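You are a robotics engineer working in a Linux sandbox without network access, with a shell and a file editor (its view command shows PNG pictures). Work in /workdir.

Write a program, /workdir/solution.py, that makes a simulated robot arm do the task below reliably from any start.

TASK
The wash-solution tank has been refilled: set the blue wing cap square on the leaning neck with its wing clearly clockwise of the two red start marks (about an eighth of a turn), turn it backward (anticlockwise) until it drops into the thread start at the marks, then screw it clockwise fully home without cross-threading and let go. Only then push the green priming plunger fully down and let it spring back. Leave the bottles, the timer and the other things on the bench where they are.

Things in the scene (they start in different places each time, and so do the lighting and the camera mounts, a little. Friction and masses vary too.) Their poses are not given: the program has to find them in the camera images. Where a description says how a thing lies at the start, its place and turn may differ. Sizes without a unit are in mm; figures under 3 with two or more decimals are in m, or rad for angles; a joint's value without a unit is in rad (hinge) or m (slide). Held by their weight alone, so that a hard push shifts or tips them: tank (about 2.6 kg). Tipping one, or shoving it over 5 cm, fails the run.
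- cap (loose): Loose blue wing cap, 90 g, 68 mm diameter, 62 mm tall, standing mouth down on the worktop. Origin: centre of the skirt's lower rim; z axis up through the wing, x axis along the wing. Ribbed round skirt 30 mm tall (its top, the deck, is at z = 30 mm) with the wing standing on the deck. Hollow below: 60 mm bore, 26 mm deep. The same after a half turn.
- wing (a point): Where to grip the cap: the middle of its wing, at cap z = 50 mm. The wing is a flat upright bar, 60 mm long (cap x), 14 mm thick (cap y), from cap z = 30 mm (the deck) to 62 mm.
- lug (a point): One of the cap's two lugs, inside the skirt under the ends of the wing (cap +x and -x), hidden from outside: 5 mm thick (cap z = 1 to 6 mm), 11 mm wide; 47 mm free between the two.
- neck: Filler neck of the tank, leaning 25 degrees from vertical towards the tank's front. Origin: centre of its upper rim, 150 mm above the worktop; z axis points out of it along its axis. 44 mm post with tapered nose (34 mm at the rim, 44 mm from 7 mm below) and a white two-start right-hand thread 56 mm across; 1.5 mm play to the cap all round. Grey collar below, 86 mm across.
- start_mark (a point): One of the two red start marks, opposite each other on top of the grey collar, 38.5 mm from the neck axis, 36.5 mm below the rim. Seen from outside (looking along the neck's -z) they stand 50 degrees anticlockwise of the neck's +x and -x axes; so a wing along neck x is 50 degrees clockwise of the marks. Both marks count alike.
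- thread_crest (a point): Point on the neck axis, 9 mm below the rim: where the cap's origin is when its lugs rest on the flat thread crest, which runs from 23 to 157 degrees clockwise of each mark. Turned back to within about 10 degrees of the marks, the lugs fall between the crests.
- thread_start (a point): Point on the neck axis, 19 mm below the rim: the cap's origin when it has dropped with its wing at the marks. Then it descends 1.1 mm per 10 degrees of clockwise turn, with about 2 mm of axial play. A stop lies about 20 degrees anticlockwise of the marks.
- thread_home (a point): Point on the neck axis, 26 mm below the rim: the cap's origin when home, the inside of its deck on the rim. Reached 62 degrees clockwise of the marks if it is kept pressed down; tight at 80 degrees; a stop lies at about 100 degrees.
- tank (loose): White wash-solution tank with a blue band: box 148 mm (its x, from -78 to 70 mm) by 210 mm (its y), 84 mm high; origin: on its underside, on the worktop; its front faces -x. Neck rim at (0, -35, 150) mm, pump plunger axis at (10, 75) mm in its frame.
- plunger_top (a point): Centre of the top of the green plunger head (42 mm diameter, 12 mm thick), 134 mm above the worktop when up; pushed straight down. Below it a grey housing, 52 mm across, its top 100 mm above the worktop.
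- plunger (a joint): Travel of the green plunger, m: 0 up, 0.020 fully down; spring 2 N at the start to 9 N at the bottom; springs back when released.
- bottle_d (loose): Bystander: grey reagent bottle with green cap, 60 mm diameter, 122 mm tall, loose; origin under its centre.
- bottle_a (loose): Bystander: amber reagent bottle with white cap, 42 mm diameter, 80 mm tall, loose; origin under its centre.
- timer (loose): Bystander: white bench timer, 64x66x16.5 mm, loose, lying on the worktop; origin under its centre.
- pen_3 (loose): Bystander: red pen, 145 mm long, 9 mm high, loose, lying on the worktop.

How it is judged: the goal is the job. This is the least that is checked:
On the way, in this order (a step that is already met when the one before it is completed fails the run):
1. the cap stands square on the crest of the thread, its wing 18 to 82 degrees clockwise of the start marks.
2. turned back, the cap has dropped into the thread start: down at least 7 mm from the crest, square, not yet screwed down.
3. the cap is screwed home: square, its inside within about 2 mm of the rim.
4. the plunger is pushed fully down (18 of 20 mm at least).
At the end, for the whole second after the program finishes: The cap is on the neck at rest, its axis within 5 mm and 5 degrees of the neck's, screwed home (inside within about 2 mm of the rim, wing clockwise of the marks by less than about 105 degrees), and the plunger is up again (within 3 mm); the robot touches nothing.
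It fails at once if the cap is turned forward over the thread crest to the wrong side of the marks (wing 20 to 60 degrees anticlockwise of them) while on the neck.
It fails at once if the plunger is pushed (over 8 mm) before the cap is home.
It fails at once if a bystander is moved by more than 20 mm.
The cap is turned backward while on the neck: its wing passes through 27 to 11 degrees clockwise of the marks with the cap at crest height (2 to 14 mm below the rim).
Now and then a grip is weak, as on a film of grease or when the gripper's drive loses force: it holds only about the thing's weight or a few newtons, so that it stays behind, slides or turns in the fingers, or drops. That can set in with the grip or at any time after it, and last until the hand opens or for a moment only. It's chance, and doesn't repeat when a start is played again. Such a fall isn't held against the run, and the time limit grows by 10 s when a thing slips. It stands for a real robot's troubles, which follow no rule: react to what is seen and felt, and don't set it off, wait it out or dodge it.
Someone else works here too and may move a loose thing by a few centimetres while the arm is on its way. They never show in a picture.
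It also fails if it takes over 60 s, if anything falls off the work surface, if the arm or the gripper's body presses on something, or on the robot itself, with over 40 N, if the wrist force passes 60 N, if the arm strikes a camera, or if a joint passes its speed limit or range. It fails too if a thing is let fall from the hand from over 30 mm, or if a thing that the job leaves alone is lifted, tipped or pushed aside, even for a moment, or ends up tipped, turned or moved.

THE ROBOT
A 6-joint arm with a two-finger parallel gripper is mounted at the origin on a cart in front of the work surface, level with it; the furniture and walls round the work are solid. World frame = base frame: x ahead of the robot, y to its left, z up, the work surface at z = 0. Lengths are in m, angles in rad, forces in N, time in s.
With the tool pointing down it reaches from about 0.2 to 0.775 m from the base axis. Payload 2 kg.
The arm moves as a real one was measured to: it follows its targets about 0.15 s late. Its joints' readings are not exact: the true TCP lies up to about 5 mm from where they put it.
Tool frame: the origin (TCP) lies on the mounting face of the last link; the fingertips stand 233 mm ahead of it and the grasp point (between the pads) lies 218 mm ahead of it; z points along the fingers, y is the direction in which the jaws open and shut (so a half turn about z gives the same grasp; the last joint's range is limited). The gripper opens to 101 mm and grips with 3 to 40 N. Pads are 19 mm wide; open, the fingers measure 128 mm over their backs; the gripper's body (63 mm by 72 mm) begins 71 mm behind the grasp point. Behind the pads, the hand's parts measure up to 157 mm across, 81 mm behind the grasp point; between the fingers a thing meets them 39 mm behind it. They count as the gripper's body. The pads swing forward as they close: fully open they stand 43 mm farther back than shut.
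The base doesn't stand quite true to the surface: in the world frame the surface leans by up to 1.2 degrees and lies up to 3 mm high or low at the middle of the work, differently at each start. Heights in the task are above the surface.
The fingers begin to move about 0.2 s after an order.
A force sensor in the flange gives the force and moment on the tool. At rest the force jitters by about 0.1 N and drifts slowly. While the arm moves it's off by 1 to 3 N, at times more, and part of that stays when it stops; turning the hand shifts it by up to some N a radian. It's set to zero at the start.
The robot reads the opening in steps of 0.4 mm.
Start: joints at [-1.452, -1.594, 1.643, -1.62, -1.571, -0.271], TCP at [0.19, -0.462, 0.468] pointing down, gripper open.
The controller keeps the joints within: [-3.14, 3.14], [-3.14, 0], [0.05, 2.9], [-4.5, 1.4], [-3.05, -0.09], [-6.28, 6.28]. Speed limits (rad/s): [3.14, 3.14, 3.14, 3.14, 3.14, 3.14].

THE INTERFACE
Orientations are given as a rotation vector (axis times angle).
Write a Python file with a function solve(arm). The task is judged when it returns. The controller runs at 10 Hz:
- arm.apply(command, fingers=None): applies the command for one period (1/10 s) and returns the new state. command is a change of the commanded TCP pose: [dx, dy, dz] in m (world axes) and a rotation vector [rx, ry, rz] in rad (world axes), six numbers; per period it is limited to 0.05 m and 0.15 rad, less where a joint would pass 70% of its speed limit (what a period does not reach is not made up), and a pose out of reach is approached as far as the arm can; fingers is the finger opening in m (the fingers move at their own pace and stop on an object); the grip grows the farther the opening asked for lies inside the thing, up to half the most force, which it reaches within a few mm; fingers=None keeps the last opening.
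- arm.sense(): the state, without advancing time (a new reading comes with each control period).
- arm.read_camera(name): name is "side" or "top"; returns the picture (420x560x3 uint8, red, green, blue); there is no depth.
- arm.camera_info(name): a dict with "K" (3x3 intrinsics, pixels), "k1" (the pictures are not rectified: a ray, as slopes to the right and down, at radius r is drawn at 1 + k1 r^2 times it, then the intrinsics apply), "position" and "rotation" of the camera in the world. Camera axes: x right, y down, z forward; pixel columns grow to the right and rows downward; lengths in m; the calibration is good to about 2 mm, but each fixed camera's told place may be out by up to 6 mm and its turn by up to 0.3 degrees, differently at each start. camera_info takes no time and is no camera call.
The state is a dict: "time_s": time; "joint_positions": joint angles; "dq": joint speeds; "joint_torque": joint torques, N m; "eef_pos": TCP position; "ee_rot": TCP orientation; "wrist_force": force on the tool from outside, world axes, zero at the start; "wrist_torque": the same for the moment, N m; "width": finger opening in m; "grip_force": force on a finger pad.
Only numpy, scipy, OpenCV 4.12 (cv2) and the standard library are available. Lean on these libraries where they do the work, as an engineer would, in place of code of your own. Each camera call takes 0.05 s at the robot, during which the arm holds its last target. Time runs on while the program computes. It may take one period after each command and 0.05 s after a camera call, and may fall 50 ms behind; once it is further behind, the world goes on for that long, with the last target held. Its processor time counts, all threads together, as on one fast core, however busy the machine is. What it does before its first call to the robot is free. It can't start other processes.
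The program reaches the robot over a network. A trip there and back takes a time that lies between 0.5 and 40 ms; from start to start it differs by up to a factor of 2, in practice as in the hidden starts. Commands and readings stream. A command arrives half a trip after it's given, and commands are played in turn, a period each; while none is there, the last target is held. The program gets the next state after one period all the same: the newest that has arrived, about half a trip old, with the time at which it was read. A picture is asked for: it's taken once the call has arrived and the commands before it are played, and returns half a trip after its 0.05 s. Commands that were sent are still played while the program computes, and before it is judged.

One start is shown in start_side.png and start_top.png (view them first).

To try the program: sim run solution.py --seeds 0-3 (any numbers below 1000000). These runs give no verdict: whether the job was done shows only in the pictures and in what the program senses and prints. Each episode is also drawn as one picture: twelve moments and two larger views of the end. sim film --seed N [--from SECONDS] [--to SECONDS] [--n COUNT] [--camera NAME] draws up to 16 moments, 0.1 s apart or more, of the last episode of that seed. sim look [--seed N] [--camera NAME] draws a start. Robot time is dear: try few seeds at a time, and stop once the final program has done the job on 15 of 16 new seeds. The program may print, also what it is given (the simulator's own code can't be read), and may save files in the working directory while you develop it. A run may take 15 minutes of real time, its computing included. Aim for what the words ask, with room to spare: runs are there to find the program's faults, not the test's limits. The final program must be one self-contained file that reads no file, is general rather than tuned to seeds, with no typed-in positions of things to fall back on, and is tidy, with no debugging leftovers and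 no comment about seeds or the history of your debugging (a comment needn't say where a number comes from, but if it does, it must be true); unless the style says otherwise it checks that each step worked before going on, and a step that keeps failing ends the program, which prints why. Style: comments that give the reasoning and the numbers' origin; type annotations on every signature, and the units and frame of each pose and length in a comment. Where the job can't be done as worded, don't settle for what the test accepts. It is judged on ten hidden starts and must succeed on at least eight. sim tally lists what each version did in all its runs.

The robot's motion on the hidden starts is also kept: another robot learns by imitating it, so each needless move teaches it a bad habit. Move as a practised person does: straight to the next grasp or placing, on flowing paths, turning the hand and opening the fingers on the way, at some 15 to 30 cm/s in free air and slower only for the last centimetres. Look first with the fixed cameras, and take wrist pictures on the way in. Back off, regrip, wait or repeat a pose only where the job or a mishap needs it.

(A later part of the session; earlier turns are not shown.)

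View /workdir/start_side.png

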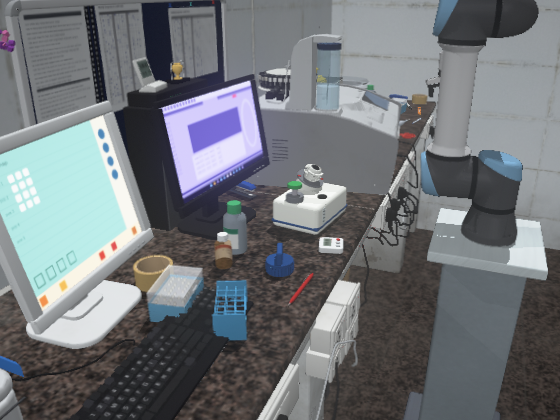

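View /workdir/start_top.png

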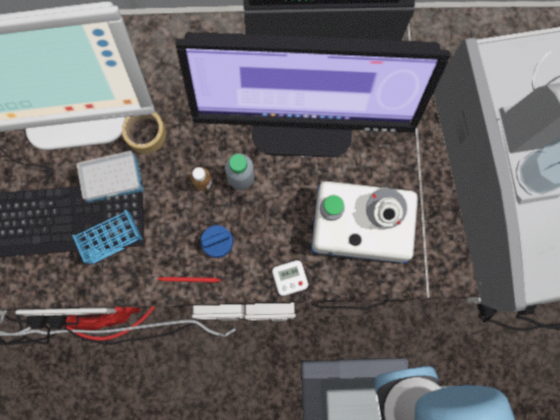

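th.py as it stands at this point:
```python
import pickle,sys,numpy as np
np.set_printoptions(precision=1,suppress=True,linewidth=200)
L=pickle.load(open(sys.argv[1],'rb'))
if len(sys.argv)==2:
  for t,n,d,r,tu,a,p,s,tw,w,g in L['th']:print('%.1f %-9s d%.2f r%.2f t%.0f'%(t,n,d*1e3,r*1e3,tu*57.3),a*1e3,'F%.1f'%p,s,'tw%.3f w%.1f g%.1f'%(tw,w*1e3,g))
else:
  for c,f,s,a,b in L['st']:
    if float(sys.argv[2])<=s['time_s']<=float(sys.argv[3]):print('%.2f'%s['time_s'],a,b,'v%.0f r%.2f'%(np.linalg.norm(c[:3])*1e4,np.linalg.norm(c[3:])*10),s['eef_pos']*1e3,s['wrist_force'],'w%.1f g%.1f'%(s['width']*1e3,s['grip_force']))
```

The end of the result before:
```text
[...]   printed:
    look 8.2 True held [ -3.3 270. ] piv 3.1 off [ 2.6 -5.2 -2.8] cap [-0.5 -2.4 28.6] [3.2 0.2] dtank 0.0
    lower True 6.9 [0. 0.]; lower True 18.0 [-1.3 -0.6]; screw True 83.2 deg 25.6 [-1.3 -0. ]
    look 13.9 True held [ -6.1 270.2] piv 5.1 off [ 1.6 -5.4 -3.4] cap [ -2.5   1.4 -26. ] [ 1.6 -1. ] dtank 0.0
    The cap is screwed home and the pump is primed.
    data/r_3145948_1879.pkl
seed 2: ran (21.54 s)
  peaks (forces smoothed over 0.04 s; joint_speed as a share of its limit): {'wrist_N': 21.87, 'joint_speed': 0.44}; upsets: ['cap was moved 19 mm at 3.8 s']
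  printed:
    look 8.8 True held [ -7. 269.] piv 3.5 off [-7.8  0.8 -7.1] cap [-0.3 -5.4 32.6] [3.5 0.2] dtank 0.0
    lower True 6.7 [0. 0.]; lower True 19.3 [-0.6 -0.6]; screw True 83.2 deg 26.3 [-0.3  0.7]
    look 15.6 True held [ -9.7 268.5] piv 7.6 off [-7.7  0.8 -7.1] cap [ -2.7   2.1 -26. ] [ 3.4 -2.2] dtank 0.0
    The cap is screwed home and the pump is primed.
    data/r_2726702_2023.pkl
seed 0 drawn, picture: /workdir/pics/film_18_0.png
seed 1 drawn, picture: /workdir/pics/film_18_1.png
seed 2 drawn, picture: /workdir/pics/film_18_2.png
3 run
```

```bash
cd /workdir; python3 th.py data/r_2921266_2426.pkl; echo; python3 th.py data/r_2726702_2023.pkl; python3 th.py data/r_3145948_1879.pkl 3.5 9;python3 th.py data/r_3145948_1879.pkl 13.5 20
```

View /workdir/pics/film_18_1.png

```text
8.8 lower     d-0.50 r-5.93 t47 [0. 0.] F-1.3 [-0.5 -0. ] tw0.002 w13.3 g17.5
8.9 lower     d2.00 r-2.21 t47 [0. 0.] F-0.7 [-0.5 -0. ] tw0.003 w13.3 g17.5
9.0 lower     d4.40 r0.66 t47 [0. 0.] F-0.4 [-0.6 -0.1] tw-0.009 w13.3 g17.5
9.1 lower     d5.84 r3.12 t47 [0. 0.] F-0.6 [-0.6 -0.1] tw-0.004 w13.3 g17.5
9.2 lower     d6.70 r4.99 t47 [0. 0.] F-0.8 [-0.6 -0. ] tw0.014 w13.3 g17.5
9.3 lower     d7.22 r6.19 t47 [0. 0.] F0.2 [-0.5 -0. ] tw-0.013 w13.3 g17.5
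9.4 lower     d7.72 r6.91 t47 [0. 0.] F2.4 [-1.5 -0. ] tw-0.006 w13.3 g17.9
9.5 lower     d8.22 r7.33 t47 [-0. -0.] F5.1 [-1.7 -0. ] tw-0.005 w13.3 g18.4
9.6 turn_back d7.50 r7.58 t43 [-0.1 -0. ] F7.1 [-1.1  0.8] tw-0.027 w13.3 g18.6
9.7 turn_back d7.43 r7.48 t39 [-0.1  0. ] F4.8 [-1.6  1.5] tw-0.024 w13.3 g18.3
9.8 turn_back d7.41 r7.37 t35 [-0.2  0.1] F4.0 [-1.5  1.1] tw-0.010 w13.3 g18.2
9.9 turn_back d7.40 r7.33 t31 [-0.3  0.2] F3.4 [-1.5  0.7] tw-0.002 w13.3 g18.1
10.0 turn_back d7.40 r7.33 t27 [-0.4  0.2] F2.7 [-1.4  0.7] tw0.015 w13.3 g18.1
10.1 turn_back d7.41 r7.33 t23 [-0.4  0.2] F3.0 [-1.4  0.4] tw0.032 w13.3 g18.0
10.2 turn_back d7.42 r7.36 t19 [-0.5  0.2] F2.8 [-1.7  0.1] tw0.040 w13.3 g18.0
10.3 turn_back d7.43 r7.37 t15 [-0.5  0.2] F2.9 [-1.8 -0.1] tw0.044 w13.3 g18.1
10.4 turn_back d7.45 r7.37 t11 [-0.6  0.2] F3.8 [-1.7 -0.4] tw0.066 w13.3 g18.1
10.5 turn_back d7.44 r7.33 t7 [-0.7  0.2] F3.6 [-1.6 -0.6] tw0.071 w13.3 g18.1
10.6 turn_back d7.44 r7.39 t3 [-0.7  0.2] F2.3 [-1.5 -1.3] tw0.086 w13.3 g18.0
10.7 turn_back d7.46 r7.40 t0 [-0.8  0.1] F3.3 [-1.8 -1.5] tw0.082 w13.3 g18.0
10.8 lower     d7.46 r7.39 t0 [-0.9  0. ] F3.5 [-1.7 -1.6] tw0.108 w13.3 g18.1
10.9 lower     d7.46 r7.39 t0 [-1.  -0.1] F3.0 [-1.6 -1.5] tw0.101 w13.3 g18.1
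11.0 lower     d7.47 r7.39 t0 [-1.1 -0.1] F3.0 [-1.4 -1.4] tw0.096 w13.3 g18.1
11.1 lower     d7.48 r7.37 t0 [-1.2 -0.2] F3.1 [-1.2 -1.1] tw0.110 w13.3 g18.1
11.2 lower     d7.49 r7.37 t0 [-1.2 -0.3] F2.8 [-1.  -0.9] tw0.118 w13.3 g18.1
11.3 lower     d7.50 r7.37 t0 [-1.3 -0.3] F2.8 [-0.9 -0.7] tw0.118 w13.3 g18.1
11.4 lower     d7.51 r7.37 t0 [-1.3 -0.3] F2.9 [-0.7 -0.6] tw0.119 w13.3 g18.0
11.5 lower     d7.52 r7.38 t0 [-1.3 -0.3] F2.8 [-0.7 -0.6] tw0.118 w13.3 g18.0
11.6 lower     d7.54 r7.39 t0 [-1.3 -0.3] F3.0 [-0.7 -0.6] tw0.117 w13.3 g18.1
11.7 lower     d7.55 r7.40 t0 [-1.3 -0.3] F3.3 [-0.7 -0.5] tw0.126 w13.3 g18.1
11.8 lower     d7.55 r7.45 t0 [-1.3 -0.3] F1.6 [-0.3 -2.1] tw0.123 w13.3 g17.9
11.9 lower     d10.05 r7.60 t0 [-1.3 -0.4] F3.2 [-0.6 -1.8] tw0.127 w13.3 g18.0
12.0 lower     d7.81 r8.82 t0 [-1.3 -0.5] F-1.4 [-0.1 -4.3] tw0.120 w13.3 g17.5
14.4 lower     d-0.50 r-5.55 t47 [0. 0.] F0.4 [0.1 0. ] tw-0.001 w13.3 g17.5
14.5 lower     d2.00 r-2.07 t47 [0. 0.] F0.7 [ 0.2 -0. ] tw0.012 w13.3 g17.5
14.6 lower     d4.40 r0.68 t47 [0. 0.] F0.3 [0.1 0. ] tw0.013 w13.3 g17.5
14.7 lower     d5.84 r3.14 t47 [0. 0.] F0.4 [ 0.1 -0. ] tw0.005 w13.3 g17.5
14.8 lower     d6.70 r4.99 t47 [0. 0.] F0.6 [0.1 0. ] tw0.001 w13.3 g17.5
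14.9 lower     d7.22 r6.23 t47 [0. 0.] F1.1 [-0.2 -0. ] tw-0.002 w13.3 g17.5
15.0 lower     d7.72 r6.77 t47 [0. 0.] F5.7 [-0.7  0.2] tw-0.001 w13.3 g18.3
15.1 turn_back d6.93 r7.09 t43 [0. 0.] F8.6 [-0.8  1. ] tw-0.008 w13.3 g18.6
15.2 turn_back d6.84 r6.99 t39 [-0.  0.] F6.2 [-0.9  1.5] tw-0.014 w13.3 g18.3
15.3 turn_back d6.79 r6.85 t35 [-0.1  0.1] F4.2 [-0.8  0.9] tw0.018 w13.3 g18.1
15.4 turn_back d6.78 r6.79 t31 [-0.1  0.1] F3.8 [-0.8  0.6] tw0.020 w13.3 g18.0
15.5 turn_back d6.77 r6.77 t27 [-0.1  0.1] F4.0 [-0.7  0.6] tw0.032 w13.3 g17.9
15.6 turn_back d6.76 r6.77 t23 [-0.1  0.1] F3.2 [-0.6  0.1] tw0.042 w13.3 g17.9
15.7 turn_back d6.77 r6.78 t19 [-0.1  0.1] F2.5 [-0.8 -0.1] tw0.048 w13.3 g17.9
15.8 turn_back d6.79 r6.79 t15 [-0.1  0.1] F2.5 [-0.8 -0.3] tw0.076 w13.3 g17.9
15.9 turn_back d6.80 r6.79 t11 [-0.1  0.1] F2.8 [-0.7 -0.4] tw0.092 w13.3 g17.9
16.0 turn_back d6.82 r6.79 t7 [-0.1  0.1] F3.4 [-0.5 -0.8] tw0.093 w13.3 g17.9
16.1 turn_back d6.82 r6.87 t3 [-0.1  0.1] F1.9 [-0.6 -1.9] tw0.099 w13.3 g17.7
16.2 turn_back d6.85 r6.96 t0 [-0.1  0. ] F-0.1 [-0.5 -3.1] tw0.117 w13.3 g17.5
16.3 lower     d9.35 r7.10 t0 [-0.1 -0.2] F1.0 [-0.2 -3.2] tw0.118 w13.3 g17.6
16.4 lower     d11.85 r8.50 t0 [-0.1 -0.4] F1.4 [ 0.  -3.4] tw0.135 w13.3 g17.6
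16.5 lower     d14.31 r10.68 t0 [-0.1 -0.7] F0.6 [ 0.2 -2.6] tw0.148 w13.3 g17.5
16.6 lower     d15.78 r13.04 t0 [-0.1 -0.8] F0.4 [ 0.3 -1.6] tw0.147 w13.3 g17.5
16.7 lower     d16.67 r14.91 t0 [-0.1 -0.9] F0.7 [ 0.3 -1.2] tw0.148 w13.3 g17.5
16.8 lower     d17.20 r16.16 t0 [-0.1 -0.9] F0.1 [ 0.3 -1.2] tw0.138 w13.3 g17.5
16.9 lower     d17.70 r16.91 t0 [-0.1 -0.9] F0.3 [ 0.3 -1.3] tw0.147 w13.3 g17.5
17.0 lower     d18.20 r17.35 t0 [-0.1 -1. ] F6.3 [-1.1  0.1] tw0.120 w13.3 g18.3
17.1 screw     d18.00 r17.62 t5 [-0.1 -1. ] F10.5 [-1.6  0.2] tw0.116 w13.3 g18.9
17.2 screw     d18.37 r17.68 t9 [-0.2 -1. ] F7.1 [-0.1 -1.2] tw0.133 w13.3 g18.5
17.3 screw     d18.80 r18.02 t14 [-0.2 -1. ] F5.5 [-0.1 -1.1] tw0.135 w13.3 g18.2
17.4 screw     d19.25 r18.43 t18 [-0.2 -1. ] F4.6 [-0.1 -1. ] tw0.109 w13.3 g18.1
17.5 screw     d19.73 r18.89 t23 [-0.2 -1. ] F4.0 [-0.2 -0.9] tw0.104 w13.3 g18.1
17.6 screw     d20.21 r19.37 t27 [-0.2 -1. ] F4.0 [-0.4 -0.3] tw0.100 w13.3 g18.1
17.7 screw     d20.70 r19.88 t32 [-0.2 -1. ] F4.3 [-0.6  0.3] tw0.092 w13.3 g18.0
17.8 screw     d21.18 r20.40 t36 [-0.2 -1. ] F4.1 [-0.8  0.9] tw0.093 w13.3 g18.0
17.9 screw     d21.66 r20.91 t41 [-0.2 -1. ] F3.5 [-0.9  1.3] tw0.093 w13.3 g17.9
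18.0 screw     d22.16 r21.39 t45 [-0.2 -0.9] F3.6 [-0.7  1.9] tw0.077 w13.3 g17.9
18.1 screw     d22.65 r21.95 t50 [-0.3 -0.8] F3.4 [-0.6  2.3] tw0.058 w13.3 g17.8
18.2 screw     d23.15 r22.45 t54 [-0.3 -0.7] F1.9 [-0.2  2.6] tw0.068 w13.3 g17.7
18.3 screw     d23.67 r22.95 t59 [-0.3 -0.5] F1.7 [-0.1  3. ] tw0.046 w13.3 g17.7
18.4 screw     d24.09 r23.46 t63 [-0.3 -0.3] F2.2 [0.1 3.3] tw0.044 w13.3 g17.6
18.5 screw     d24.11 r23.93 t68 [-0.3 -0.1] F0.3 [0.6 3.7] tw0.051 w13.3 g17.4
18.6 screw     d24.17 r24.29 t71 [-0.3  0.2] F-2.1 [0.6 4.2] tw0.046 w13.3 g17.7
18.7 screw     d24.27 r24.41 t74 [-0.2  0.5] F-2.0 [0.8 4. ] tw0.067 w13.3 g17.8
18.8 screw     d24.37 r24.45 t76 [-0.2  0.8] F-1.3 [1.2 3.9] tw0.059 w13.3 g17.8
18.9 screw     d24.46 r24.51 t77 [-0.1  1.1] F-1.4 [1.6 3.6] tw0.044 w13.3 g17.8
19.0 screw     d24.54 r24.57 t79 [0.1 1.3] F-1.0 [1.3 3.2] tw0.040 w13.3 g18.0
19.1 screw     d24.63 r24.65 t80 [0.2 1.6] F-0.8 [1.2 1.6] tw0.061 w13.3 g18.0
19.2 screw     d24.70 r24.72 t82 [0.2 1.7] F0.8 [0.3 0.1] tw0.109 w13.3 g18.2
19.3 screw     d24.75 r24.80 t83 [0.2 1.7] F1.3 [-0.6 -0.9] tw0.166 w13.3 g18.7
19.4 screw     d24.79 r24.85 t85 [0.2 1.7] F1.8 [-1.  -1.5] tw0.240 w13.3 g19.6

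9.4 lower     d-0.50 r-6.55 t47 [0. 0.] F0.6 [-0.6 -0. ] tw-0.005 w13.3 g17.3
9.5 lower     d2.00 r-2.53 t47 [0. 0.] F0.2 [-0.4 -0. ] tw-0.013 w13.3 g17.3
9.6 lower     d4.40 r0.37 t47 [0. 0.] F1.1 [-0.5 -0.1] tw0.005 w13.3 g17.3
9.7 lower     d5.84 r2.89 t47 [0. 0.] F0.2 [-0.4 -0. ] tw0.003 w13.3 g17.3
9.8 lower     d6.70 r4.76 t47 [0. 0.] F0.3 [-0.4 -0. ] tw-0.006 w13.3 g17.3
9.9 lower     d7.22 r6.07 t47 [0. 0.] F0.3 [-0.4 -0. ] tw-0.015 w13.3 g17.3
10.0 lower     d7.72 r6.66 t47 [0. 0.] F6.7 [-1.6 -0.1] tw-0.025 w13.3 g18.2
10.1 turn_back d6.80 r6.96 t43 [-0.1 -0. ] F8.3 [-1.3  0.7] tw-0.024 w13.3 g18.4
10.2 turn_back d6.72 r6.83 t39 [-0.1  0. ] F5.8 [-1.5  2. ] tw-0.052 w13.3 g18.0
10.3 turn_back d6.68 r6.66 t35 [-0.2  0.1] F3.2 [-1.2  1.2] tw-0.016 w13.3 g17.8
10.4 turn_back d6.68 r6.62 t31 [-0.2  0.2] F3.3 [-1.   0.9] tw-0.011 w13.3 g17.7
10.5 turn_back d6.69 r6.63 t27 [-0.3  0.2] F2.6 [-1.   0.7] tw-0.013 w13.3 g17.6
10.6 turn_back d6.70 r6.62 t23 [-0.3  0.2] F2.4 [-1.   0.6] tw0.002 w13.3 g17.6
10.7 turn_back d6.72 r6.64 t19 [-0.3  0.2] F2.5 [-1.   0.5] tw-0.005 w13.3 g17.6
10.8 turn_back d6.74 r6.67 t15 [-0.3  0.2] F2.5 [-0.9  0.4] tw0.003 w13.3 g17.6
10.9 turn_back d6.76 r6.69 t11 [-0.3  0.2] F2.6 [-1.   0.3] tw0.012 w13.3 g17.6
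11.0 turn_back d6.77 r6.75 t7 [-0.3  0.2] F2.5 [-1.1  0.1] tw0.006 w13.3 g17.5
11.1 turn_back d6.79 r6.79 t3 [-0.3  0.2] F2.1 [-0.9 -0.2] tw0.015 w13.3 g17.4
11.2 turn_back d6.82 r6.84 t0 [-0.3  0.2] F1.5 [-1.3 -0.5] tw0.024 w13.3 g17.4
11.3 lower     d9.32 r6.99 t0 [-0.4  0.2] F1.9 [-1.6 -0.8] tw0.017 w13.3 g17.5
11.4 lower     d11.82 r7.96 t0 [-0.4  0.2] F11.3 [-2.4  1.4] tw0.007 w13.3 g18.9
11.5 lower     d8.02 r9.30 t0 [-0.6  0.3] F14.5 [-0.4  2.3] tw0.059 w13.3 g19.4
11.6 lower     d7.82 r8.92 t0 [-0.6  0.4] F2.6 [ 0.7 -1.7] tw0.065 w13.3 g17.8
11.7 lower     d7.84 r8.26 t0 [-0.6  0.3] F0.6 [-0.2 -0.4] tw0.042 w13.3 g17.5
11.8 lower     d10.34 r8.08 t0 [-0.6  0.3] F0.6 [-0.2 -0.3] tw0.042 w13.3 g17.5
11.9 lower     d12.84 r9.08 t0 [-0.6  0.3] F10.3 [-2.   0.6] tw0.020 w13.3 g18.8
12.0 lower     d9.16 r11.01 t0 [-0.7  0.4] F0.2 [ 0.5 -4.1] tw0.031 w13.3 g17.6
12.1 lower     d11.66 r10.68 t0 [-0.6  0.1] F-0.6 [ 0.5 -3.8] tw0.017 w13.3 g17.4
12.2 lower     d14.16 r10.95 t0 [-0.6 -0.2] F0.6 [ 0.2 -3.2] tw0.022 w13.3 g17.6
12.3 lower     d15.70 r12.78 t0 [-0.6 -0.5] F0.6 [ 0.2 -2.4] tw0.028 w13.3 g17.6
12.4 lower     d16.62 r14.62 t0 [-0.6 -0.6] F0.5 [ 0.2 -1.4] tw0.040 w13.3 g17.6
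12.5 lower     d17.17 r15.92 t0 [-0.6 -0.6] F0.3 [ 0.1 -0.8] tw0.027 w13.3 g17.6
12.6 lower     d17.67 r16.78 t0 [-0.6 -0.6] F0.6 [-0.  -0.6] tw0.028 w13.3 g17.6
12.7 lower     d18.17 r17.38 t0 [-0.6 -0.6] F0.5 [-0.  -0.5] tw0.044 w13.3 g17.6
12.8 lower     d18.67 r17.92 t0 [-0.6 -0.6] F0.9 [-0.1 -0.5] tw0.030 w13.3 g17.6
12.9 lower     d19.17 r18.42 t0 [-0.6 -0.6] F0.7 [-0.  -0.5] tw0.039 w13.3 g17.6
13.0 lower     d19.67 r18.91 t0 [-0.6 -0.6] F0.9 [-0.2 -0.4] tw0.036 w13.3 g17.6
13.1 lower     d20.17 r19.32 t0 [-0.6 -0.6] F5.3 [-1.1 -0.5] tw0.020 w13.3 g18.2
13.2 screw     d19.98 r19.52 t5 [-0.6 -0.6] F9.8 [-2.2 -0.5] tw0.018 w13.3 g18.9
13.3 screw     d20.36 r19.62 t9 [-0.7 -0.7] F5.0 [ 0.1 -0.3] tw0.053 w13.3 g18.2
13.4 screw     d20.83 r19.98 t14 [-0.7 -0.7] F3.6 [-0.  -0.2] tw0.032 w13.3 g18.0
13.5 screw     d21.32 r20.45 t18 [-0.7 -0.7] F2.9 [-0.1 -0.4] tw0.039 w13.3 g17.9
13.6 screw     d21.83 r20.93 t23 [-0.7 -0.7] F3.2 [-0.3 -0.4] tw0.026 w13.3 g17.9
13.7 screw     d22.33 r21.40 t27 [-0.7 -0.7] F2.9 [-0.4 -0.5] tw0.021 w13.3 g17.9
13.8 screw     d22.84 r21.90 t32 [-0.7 -0.7] F3.3 [-0.4 -0.4] tw0.016 w13.3 g18.0
13.9 screw     d23.34 r22.36 t36 [-0.7 -0.7] F4.2 [-0.4 -0.4] tw0.023 w13.3 g18.1
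14.0 screw     d23.82 r22.83 t41 [-0.7 -0.7] F4.8 [-0.6 -0.5] tw0.006 w13.3 g18.1
14.1 screw     d24.29 r23.29 t45 [-0.7 -0.7] F4.6 [-0.5 -0.4] tw-0.003 w13.3 g18.2
14.2 screw     d24.77 r23.76 t50 [-0.7 -0.7] F5.2 [-0.6 -0.4] tw-0.002 w13.3 g18.2
14.3 screw     d25.23 r24.21 t54 [-0.7 -0.7] F5.0 [-0.7 -0.5] tw-0.005 w13.3 g18.3
14.4 screw     d25.70 r24.67 t59 [-0.7 -0.7] F5.6 [-0.7 -0.2] tw-0.018 w13.3 g18.3
14.5 screw     d26.05 r25.13 t63 [-0.7 -0.7] F5.7 [-0.7 -0.3] tw-0.011 w13.3 g18.3
14.6 screw     d26.01 r25.53 t68 [-0.7 -0.7] F5.6 [-0.6 -0.1] tw-0.012 w13.3 g18.3
14.7 screw     d25.97 r25.79 t71 [-0.7 -0.7] F3.2 [-0.6  0. ] tw-0.025 w13.3 g17.9
14.8 screw     d25.98 r25.96 t74 [-0.7 -0.7] F1.3 [-0.5  1.2] tw0.037 w13.3 g17.7
14.9 screw     d26.01 r26.03 t76 [-0.7 -0.6] F-0.7 [0.5 3.1] tw0.092 w13.3 g17.4
15.0 screw     d26.09 r26.10 t77 [-0.7 -0.4] F-2.3 [1.6 4.2] tw0.124 w13.3 g17.5
15.1 screw     d26.19 r26.16 t79 [-0.6 -0.1] F-1.4 [1.5 4.2] tw0.137 w13.3 g17.7
15.2 screw     d26.28 r26.20 t80 [-0.5  0.2] F-1.5 [1.6 4. ] tw0.138 w13.3 g17.7
15.3 screw     d26.37 r26.26 t82 [-0.3  0.5] F0.3 [1. 3.] tw0.156 w13.3 g17.9
15.4 screw     d26.43 r26.33 t83 [-0.3  0.7] F1.3 [-0.1  1.6] tw0.218 w13.3 g18.2
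3.55 glide pick_up v196 r0.00 [443.2 327.7 424. ] [ 1.6  3.1 -0.3] w43.9 g0.0
3.65 glide pick_up v217 r0.00 [448.  343.1 410. ] [ 1.6  2.5 -0.6] w43.9 g0.0
3.75 glide pick_up v251 r0.00 [451.2 353.6 392.3] [3.3 2.8 0.5] w43.9 g0.0
3.85 glide pick_up v199 r0.00 [453.2 359.7 370.5] [ 2.3  2.9 -0.8] w43.9 g0.0
3.95 glide pick_up v139 r0.00 [454.  362.5 349.1] [ 0.4  1.8 -2.4] w43.9 g0.0
4.05 glide pick_up v80 r0.00 [454.2 363.4 332. ] [ 1.7  2.9 -0.5] w43.9 g0.0
4.31 glide pick_up v67 r0.00 [454.2 363.5 314.5] [1.8 1.9 0.4] w43.9 g0.0
4.41 glide pick_up v75 r0.00 [454.9 362.6 310.7] [1.1 2.2 1.2] w43.9 g0.0
4.51 glide pick_up v75 r0.00 [456.1 361.  304.7] [1.7 2.1 0.4] w43.9 g0.0
4.61 glide pick_up v75 r0.00 [457.2 359.5 297.8] [1.9 1.9 0.6] w43.9 g0.0
4.71 glide pick_up v75 r0.00 [458.1 358.3 290.5] [ 2.2  1.  -0.2] w43.9 g0.0
4.81 glide pick_up v70 r0.00 [458.7 357.5 283.2] [1.7 2.1 0.5] w43.9 g0.0
4.91 glide pick_up v26 r0.00 [459.  357.  276.2] [ 1.4  1.8 -0.3] w43.9 g0.0
5.01 grip pick_up v0 r0.00 [459.1 356.8 271.5] [ 1.3  1.9 -0.1] w43.9 g0.0
5.11 grip pick_up v0 r0.00 [459.1 356.8 269.6] [1.8 1.9 0.3] w43.9 g0.0
5.21 grip pick_up v0 r0.00 [459.2 356.8 269.2] [1.9 2.1 0.4] w35.6 g0.0
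5.31 grip pick_up v0 r0.00 [459.2 356.8 269. ] [1.6 2.3 0.4] w23.0 g0.0
5.41 grip pick_up v0 r0.00 [459.2 356.8 269.3] [1.3 1.8 4.5] w13.3 g17.5
5.51 glide carry v29 r0.00 [459.2 356.8 269.4] [1.5 1.7 2.2] w13.3 g17.3
5.61 glide carry v82 r0.00 [459.1 356.7 270.7] [ 1.4  2.3 -1.5] w13.3 g17.3
5.71 glide carry v138 r0.00 [459.1 356.7 276. ] [ 1.3  1.8 -2.9] w13.3 g17.3
5.81 glide carry v193 r0.00 [459.2 356.7 286.5] [ 1.1  1.7 -2.5] w13.3 g17.3
5.91 glide carry v248 r0.08 [459.5 356.4 302.4] [ 0.8  3.2 -2.7] w13.3 g17.3
6.01 glide carry v267 r0.32 [459.5 355.4 323.6] [ 1.4  2.4 -1.4] w13.3 g17.3
6.11 glide carry v251 r0.51 [458.6 352.6 348.1] [ 1.4  3.9 -1.3] w13.3 g17.3
6.21 glide carry v226 r0.64 [456.5 346.9 372.6] [ 1.3  3.5 -0. ] w13.3 g17.3
6.31 glide carry v232 r0.81 [453.8 337.6 394.2] [ 1.9  3.1 -1.1] w13.3 g17.3
6.41 glide carry v253 r1.01 [450.7 323.9 412.3] [2.1 4.7 0.5] w13.3 g17.3
6.51 glide carry v250 r1.05 [447.2 305.3 426.9] [ 2.   3.4 -0.2] w13.3 g17.3
6.61 glide carry v252 r1.06 [443.4 283.4 437.3] [ 0.9  4.4 -1. ] w13.3 g17.3
6.71 glide carry v263 r1.06 [439.6 259.7 443.8] [-0.5  2.5  2. ] w13.3 g17.3
6.81 glide carry v283 r1.06 [436.2 234.5 447.4] [ 0.7  6.1 -1.4] w13.3 g17.3
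6.91 glide carry v305 r1.03 [433.5 207.4 448.7] [-0.5  5.6 -0.4] w13.3 g17.3
7.01 glide carry v308 r0.90 [431.9 178.4 448.2] [-0.8  5.7  0.1] w13.3 g17.3
7.11 glide carry v304 r0.72 [431.9 148.3 446.3] [-0.7  8.2  1.3] w13.3 g17.3
7.21 glide carry v295 r0.52 [433.8 118.3 443.5] [-1.3  6.3 -0.2] w13.3 g17.3
7.31 glide carry v262 r0.27 [437.7  89.3 440. ] [-1.5  5.6  1.1] w13.3 g17.3
7.41 glide carry v197 r0.07 [443.2  62.7 436.1] [-1.2  5.2  1.1] w13.3 g17.3
7.51 glide carry v138 r0.00 [449.4  40.9 432.2] [-0.9  5.1  1.4] w13.3 g17.3
7.61 glide carry v82 r0.00 [455.1  25.1 428.2] [-0.8  6.2  0. ] w13.3 g17.3
7.71 glide carry v27 r0.00 [459.7  15.3 424.1] [-0.2  6.2  0.8] w13.3 g17.3
7.81 settle carry v0 r0.00 [462.4  11.  420.9] [-0.5  6.9  1. ] w13.3 g17.3
7.91 settle carry v0 r0.00 [463.4   9.7 419.5] [-0.5  6.6  0.7] w13.3 g17.3
8.01 settle carry v0 r0.00 [463.7   9.4 419.1] [-0.7  6.8  0.9] w13.3 g17.3
8.27 glide enter v21 r0.01 [463.8   9.3 419. ] [-0.8  6.7  0.8] w13.3 g17.3
8.37 glide enter v75 r0.17 [463.9   9.5 417.7] [-1.1  6.5  2. ] w13.3 g17.3
8.47 glide enter v98 r0.26 [463.2   9.8 413.2] [-0.6  6.8  1. ] w13.3 g17.3
8.57 glide enter v73 r0.10 [461.1   9.7 405.7] [-1.3  6.8  0.6] w13.3 g17.3
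8.67 glide enter v42 r0.00 [460.    9.7 398. ] [-1.7  7.   0.4] w13.3 g17.3
8.77 advance a2 v25 r0.00 [460.5  10.1 392.5] [-0.6  6.7  0.7] w13.3 g17.3
8.87 advance a2 v25 r0.00 [461.6  10.4 389. ] [-1.6  6.5  1.3] w13.3 g17.3
8.97 advance a2 v24 r0.00 [462.6  10.7 386.4] [-1.3  6.5  0.9] w13.3 g17.3
13.57 advance a2 v3 r0.26 [471.   19.2 363.5] [3.4 2.9 1.3] w13.3 g18.6
13.67 advance a2 v3 r0.26 [471.2  19.5 363.6] [3.7 2.9 1.3] w13.3 g18.8
13.77 advance a2 v3 r0.26 [471.5  19.7 363.7] [2.3 2.9 1.7] w13.3 g19.5
14.03 release screw_home v0 r0.00 [471.8  20.1 363.8] [-0.7  2.3  3.3] w13.3 g21.2
14.12 release screw_home v0 r0.00 [471.8  20.1 363.8] [-0.7  2.8  3.6] w13.3 g21.3
14.22 release screw_home v0 r0.00 [471.8  20.1 363.7] [-0.3  3.9  1.9] w21.6 g0.0
14.32 glide prime v28 r0.00 [471.8  20.1 363.7] [-0.2  4.   1.9] w29.9 g0.0
14.43 glide prime v84 r0.00 [471.   20.  365.2] [0.3 3.8 1.1] w29.9 g0.0
14.53 glide prime v140 r0.00 [468.5  19.5 370.1] [-0.3  4.2  1. ] w29.9 g0.0
14.62 glide prime v137 r0.10 [463.9  19.2 379.4] [0.1 3.9 1.7] w29.9 g0.0
14.72 glide prime v122 r0.23 [459.7  20.8 391.1] [-0.7  3.   2.1] w29.9 g0.0
14.82 glide prime v184 r0.46 [458.9  25.9 401.9] [-0.2  2.4  2.1] w22.0 g0.0
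14.93 glide prime v305 r0.90 [463.7  36.2 411.3] [-1.   2.   1.8] w9.0 g0.0
15.03 glide prime v339 r1.06 [477.3  52.7 419.8] [-0.1  1.7  1.9] w0.0 g0.0
15.12 glide prime v350 r1.07 [498.   73.3 425.7] [0.3 2.9 1.8] w-0.0 g0.0
15.22 glide prime v305 r0.78 [522.2  95.7 426.9] [1.5 3.5 0.5] w-0.0 g0.0
15.32 glide prime v182 r0.24 [544.  117.6 421.8] [3.1 3.8 0. ] w-0.0 g0.0
15.43 glide prime v129 r0.01 [557.3 134.5 411.9] [3.1 3.4 1.7] w-0.0 g0.0
15.53 glide prime v76 r0.00 [562.7 144.4 400.5] [1.9 5.  0. ] w-0.0 g0.0
15.71 glide prime v45 r0.00 [564.7 149.9 387.3] [ 1.5  3.9 -0.2] w-0.0 g0.0
15.81 glide prime v45 r0.00 [564.8 150.3 383.6] [ 2.3  4.2 -0.2] w-0.0 g0.0
15.91 glide prime v45 r0.00 [564.9 150.5 379.4] [ 1.9  4.2 -0.1] w-0.0 g0.0
16.01 glide prime v45 r0.00 [564.9 150.5 375. ] [2.1 3.1 0.4] w-0.0 g0.0
16.11 glide prime v45 r0.00 [564.9 150.5 370.6] [1.6 2.7 0.1] w-0.0 g0.0
16.21 glide prime v45 r0.00 [564.9 150.5 366.1] [ 1.7  3.6 -0. ] w-0.0 g0.0
16.31 glide prime v45 r0.00 [564.9 150.5 361.7] [1.1 4.3 2.6] w0.0 g1.2
16.41 glide prime v45 r0.00 [564.8 150.5 357.4] [-0.4  3.4  4.2] w0.0 g1.9
16.51 glide prime v24 r0.00 [564.8 150.5 353.1] [-1.8  3.1  5.1] w0.0 g2.7
16.61 prime run v5 r0.00 [564.8 150.5 349.9] [-1.7  3.4  6.5] w0.0 g3.2
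16.71 prime run v5 r0.00 [564.7 150.5 348.2] [-2.4  3.6  7.1] w0.0 g3.5
16.81 prime run v5 r0.00 [564.7 150.5 347.4] [-2.9  3.6  7.7] w0.0 g3.6
16.91 prime run v5 r0.00 [564.7 150.5 346.8] [-3.   3.2  7.6] w0.0 g3.7
17.01 prime run v5 r0.00 [564.7 150.5 346.3] [-3.3  3.2  8. ] w0.0 g3.8
17.11 prime run v5 r0.00 [564.7 150.5 345.8] [-3.5  3.2  8.4] w0.0 g3.9
17.21 prime run v5 r0.00 [564.7 150.5 345.3] [-3.8  3.8  8.4] w0.0 g4.0
17.31 prime run v5 r0.00 [564.7 150.5 344.8] [-3.5  3.5  8.3] w0.0 g4.1
17.41 prime run v5 r0.00 [564.7 150.5 344.4] [-3.9  3.3  8.3] w0.0 g4.2
17.51 prime run v5 r0.00 [564.7 150.5 343.8] [-3.8  3.4  8.4] w0.0 g4.2
17.61 prime run v5 r0.00 [564.7 150.5 343.4] [-4.3  3.5  9.1] w0.0 g4.3
17.71 prime run v5 r0.00 [564.6 150.5 343. ] [-6.5  3.3 14.3] w0.0 g7.1
17.81 glide prime v25 r0.00 [564.6 150.5 343. ] [-5.9  3.4 15.8] w0.0 g7.6
17.91 glide prime v74 r0.00 [564.7 150.5 343.8] [-1.9  3.8  8.1] w0.0 g4.2
18.01 glide prime v91 r0.00 [564.8 150.5 348.4] [-1.1  3.8  6.1] w0.0 g3.4
18.11 glide prime v91 r0.00 [564.9 150.5 355.8] [1.6 3.9 3.9] w0.0 g2.1
18.21 glide prime v91 r0.00 [564.9 150.5 364.3] [ 2.2  3.8 -0.3] w0.0 g0.0
18.31 glide prime v74 r0.00 [564.9 150.5 373. ] [ 2.5  3.7 -0.5] w-0.0 g0.0
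18.41 glide prime v25 r0.00 [564.9 150.5 381.1] [2.8 3.2 0.3] w-0.0 g0.0
18.51 settle prime v0 r0.00 [564.9 150.5 386.1] [1.7 3.7 0.3] w-0.0 g0.0
18.61 settle prime v0 r0.00 [564.9 150.5 388. ] [ 2.3  3.9 -0.3] w-0.0 g0.0
18.71 settle prime v0 r0.00 [564.9 150.5 388.5] [ 2.3  3.4 -0.3] w-0.0 g0.0
```

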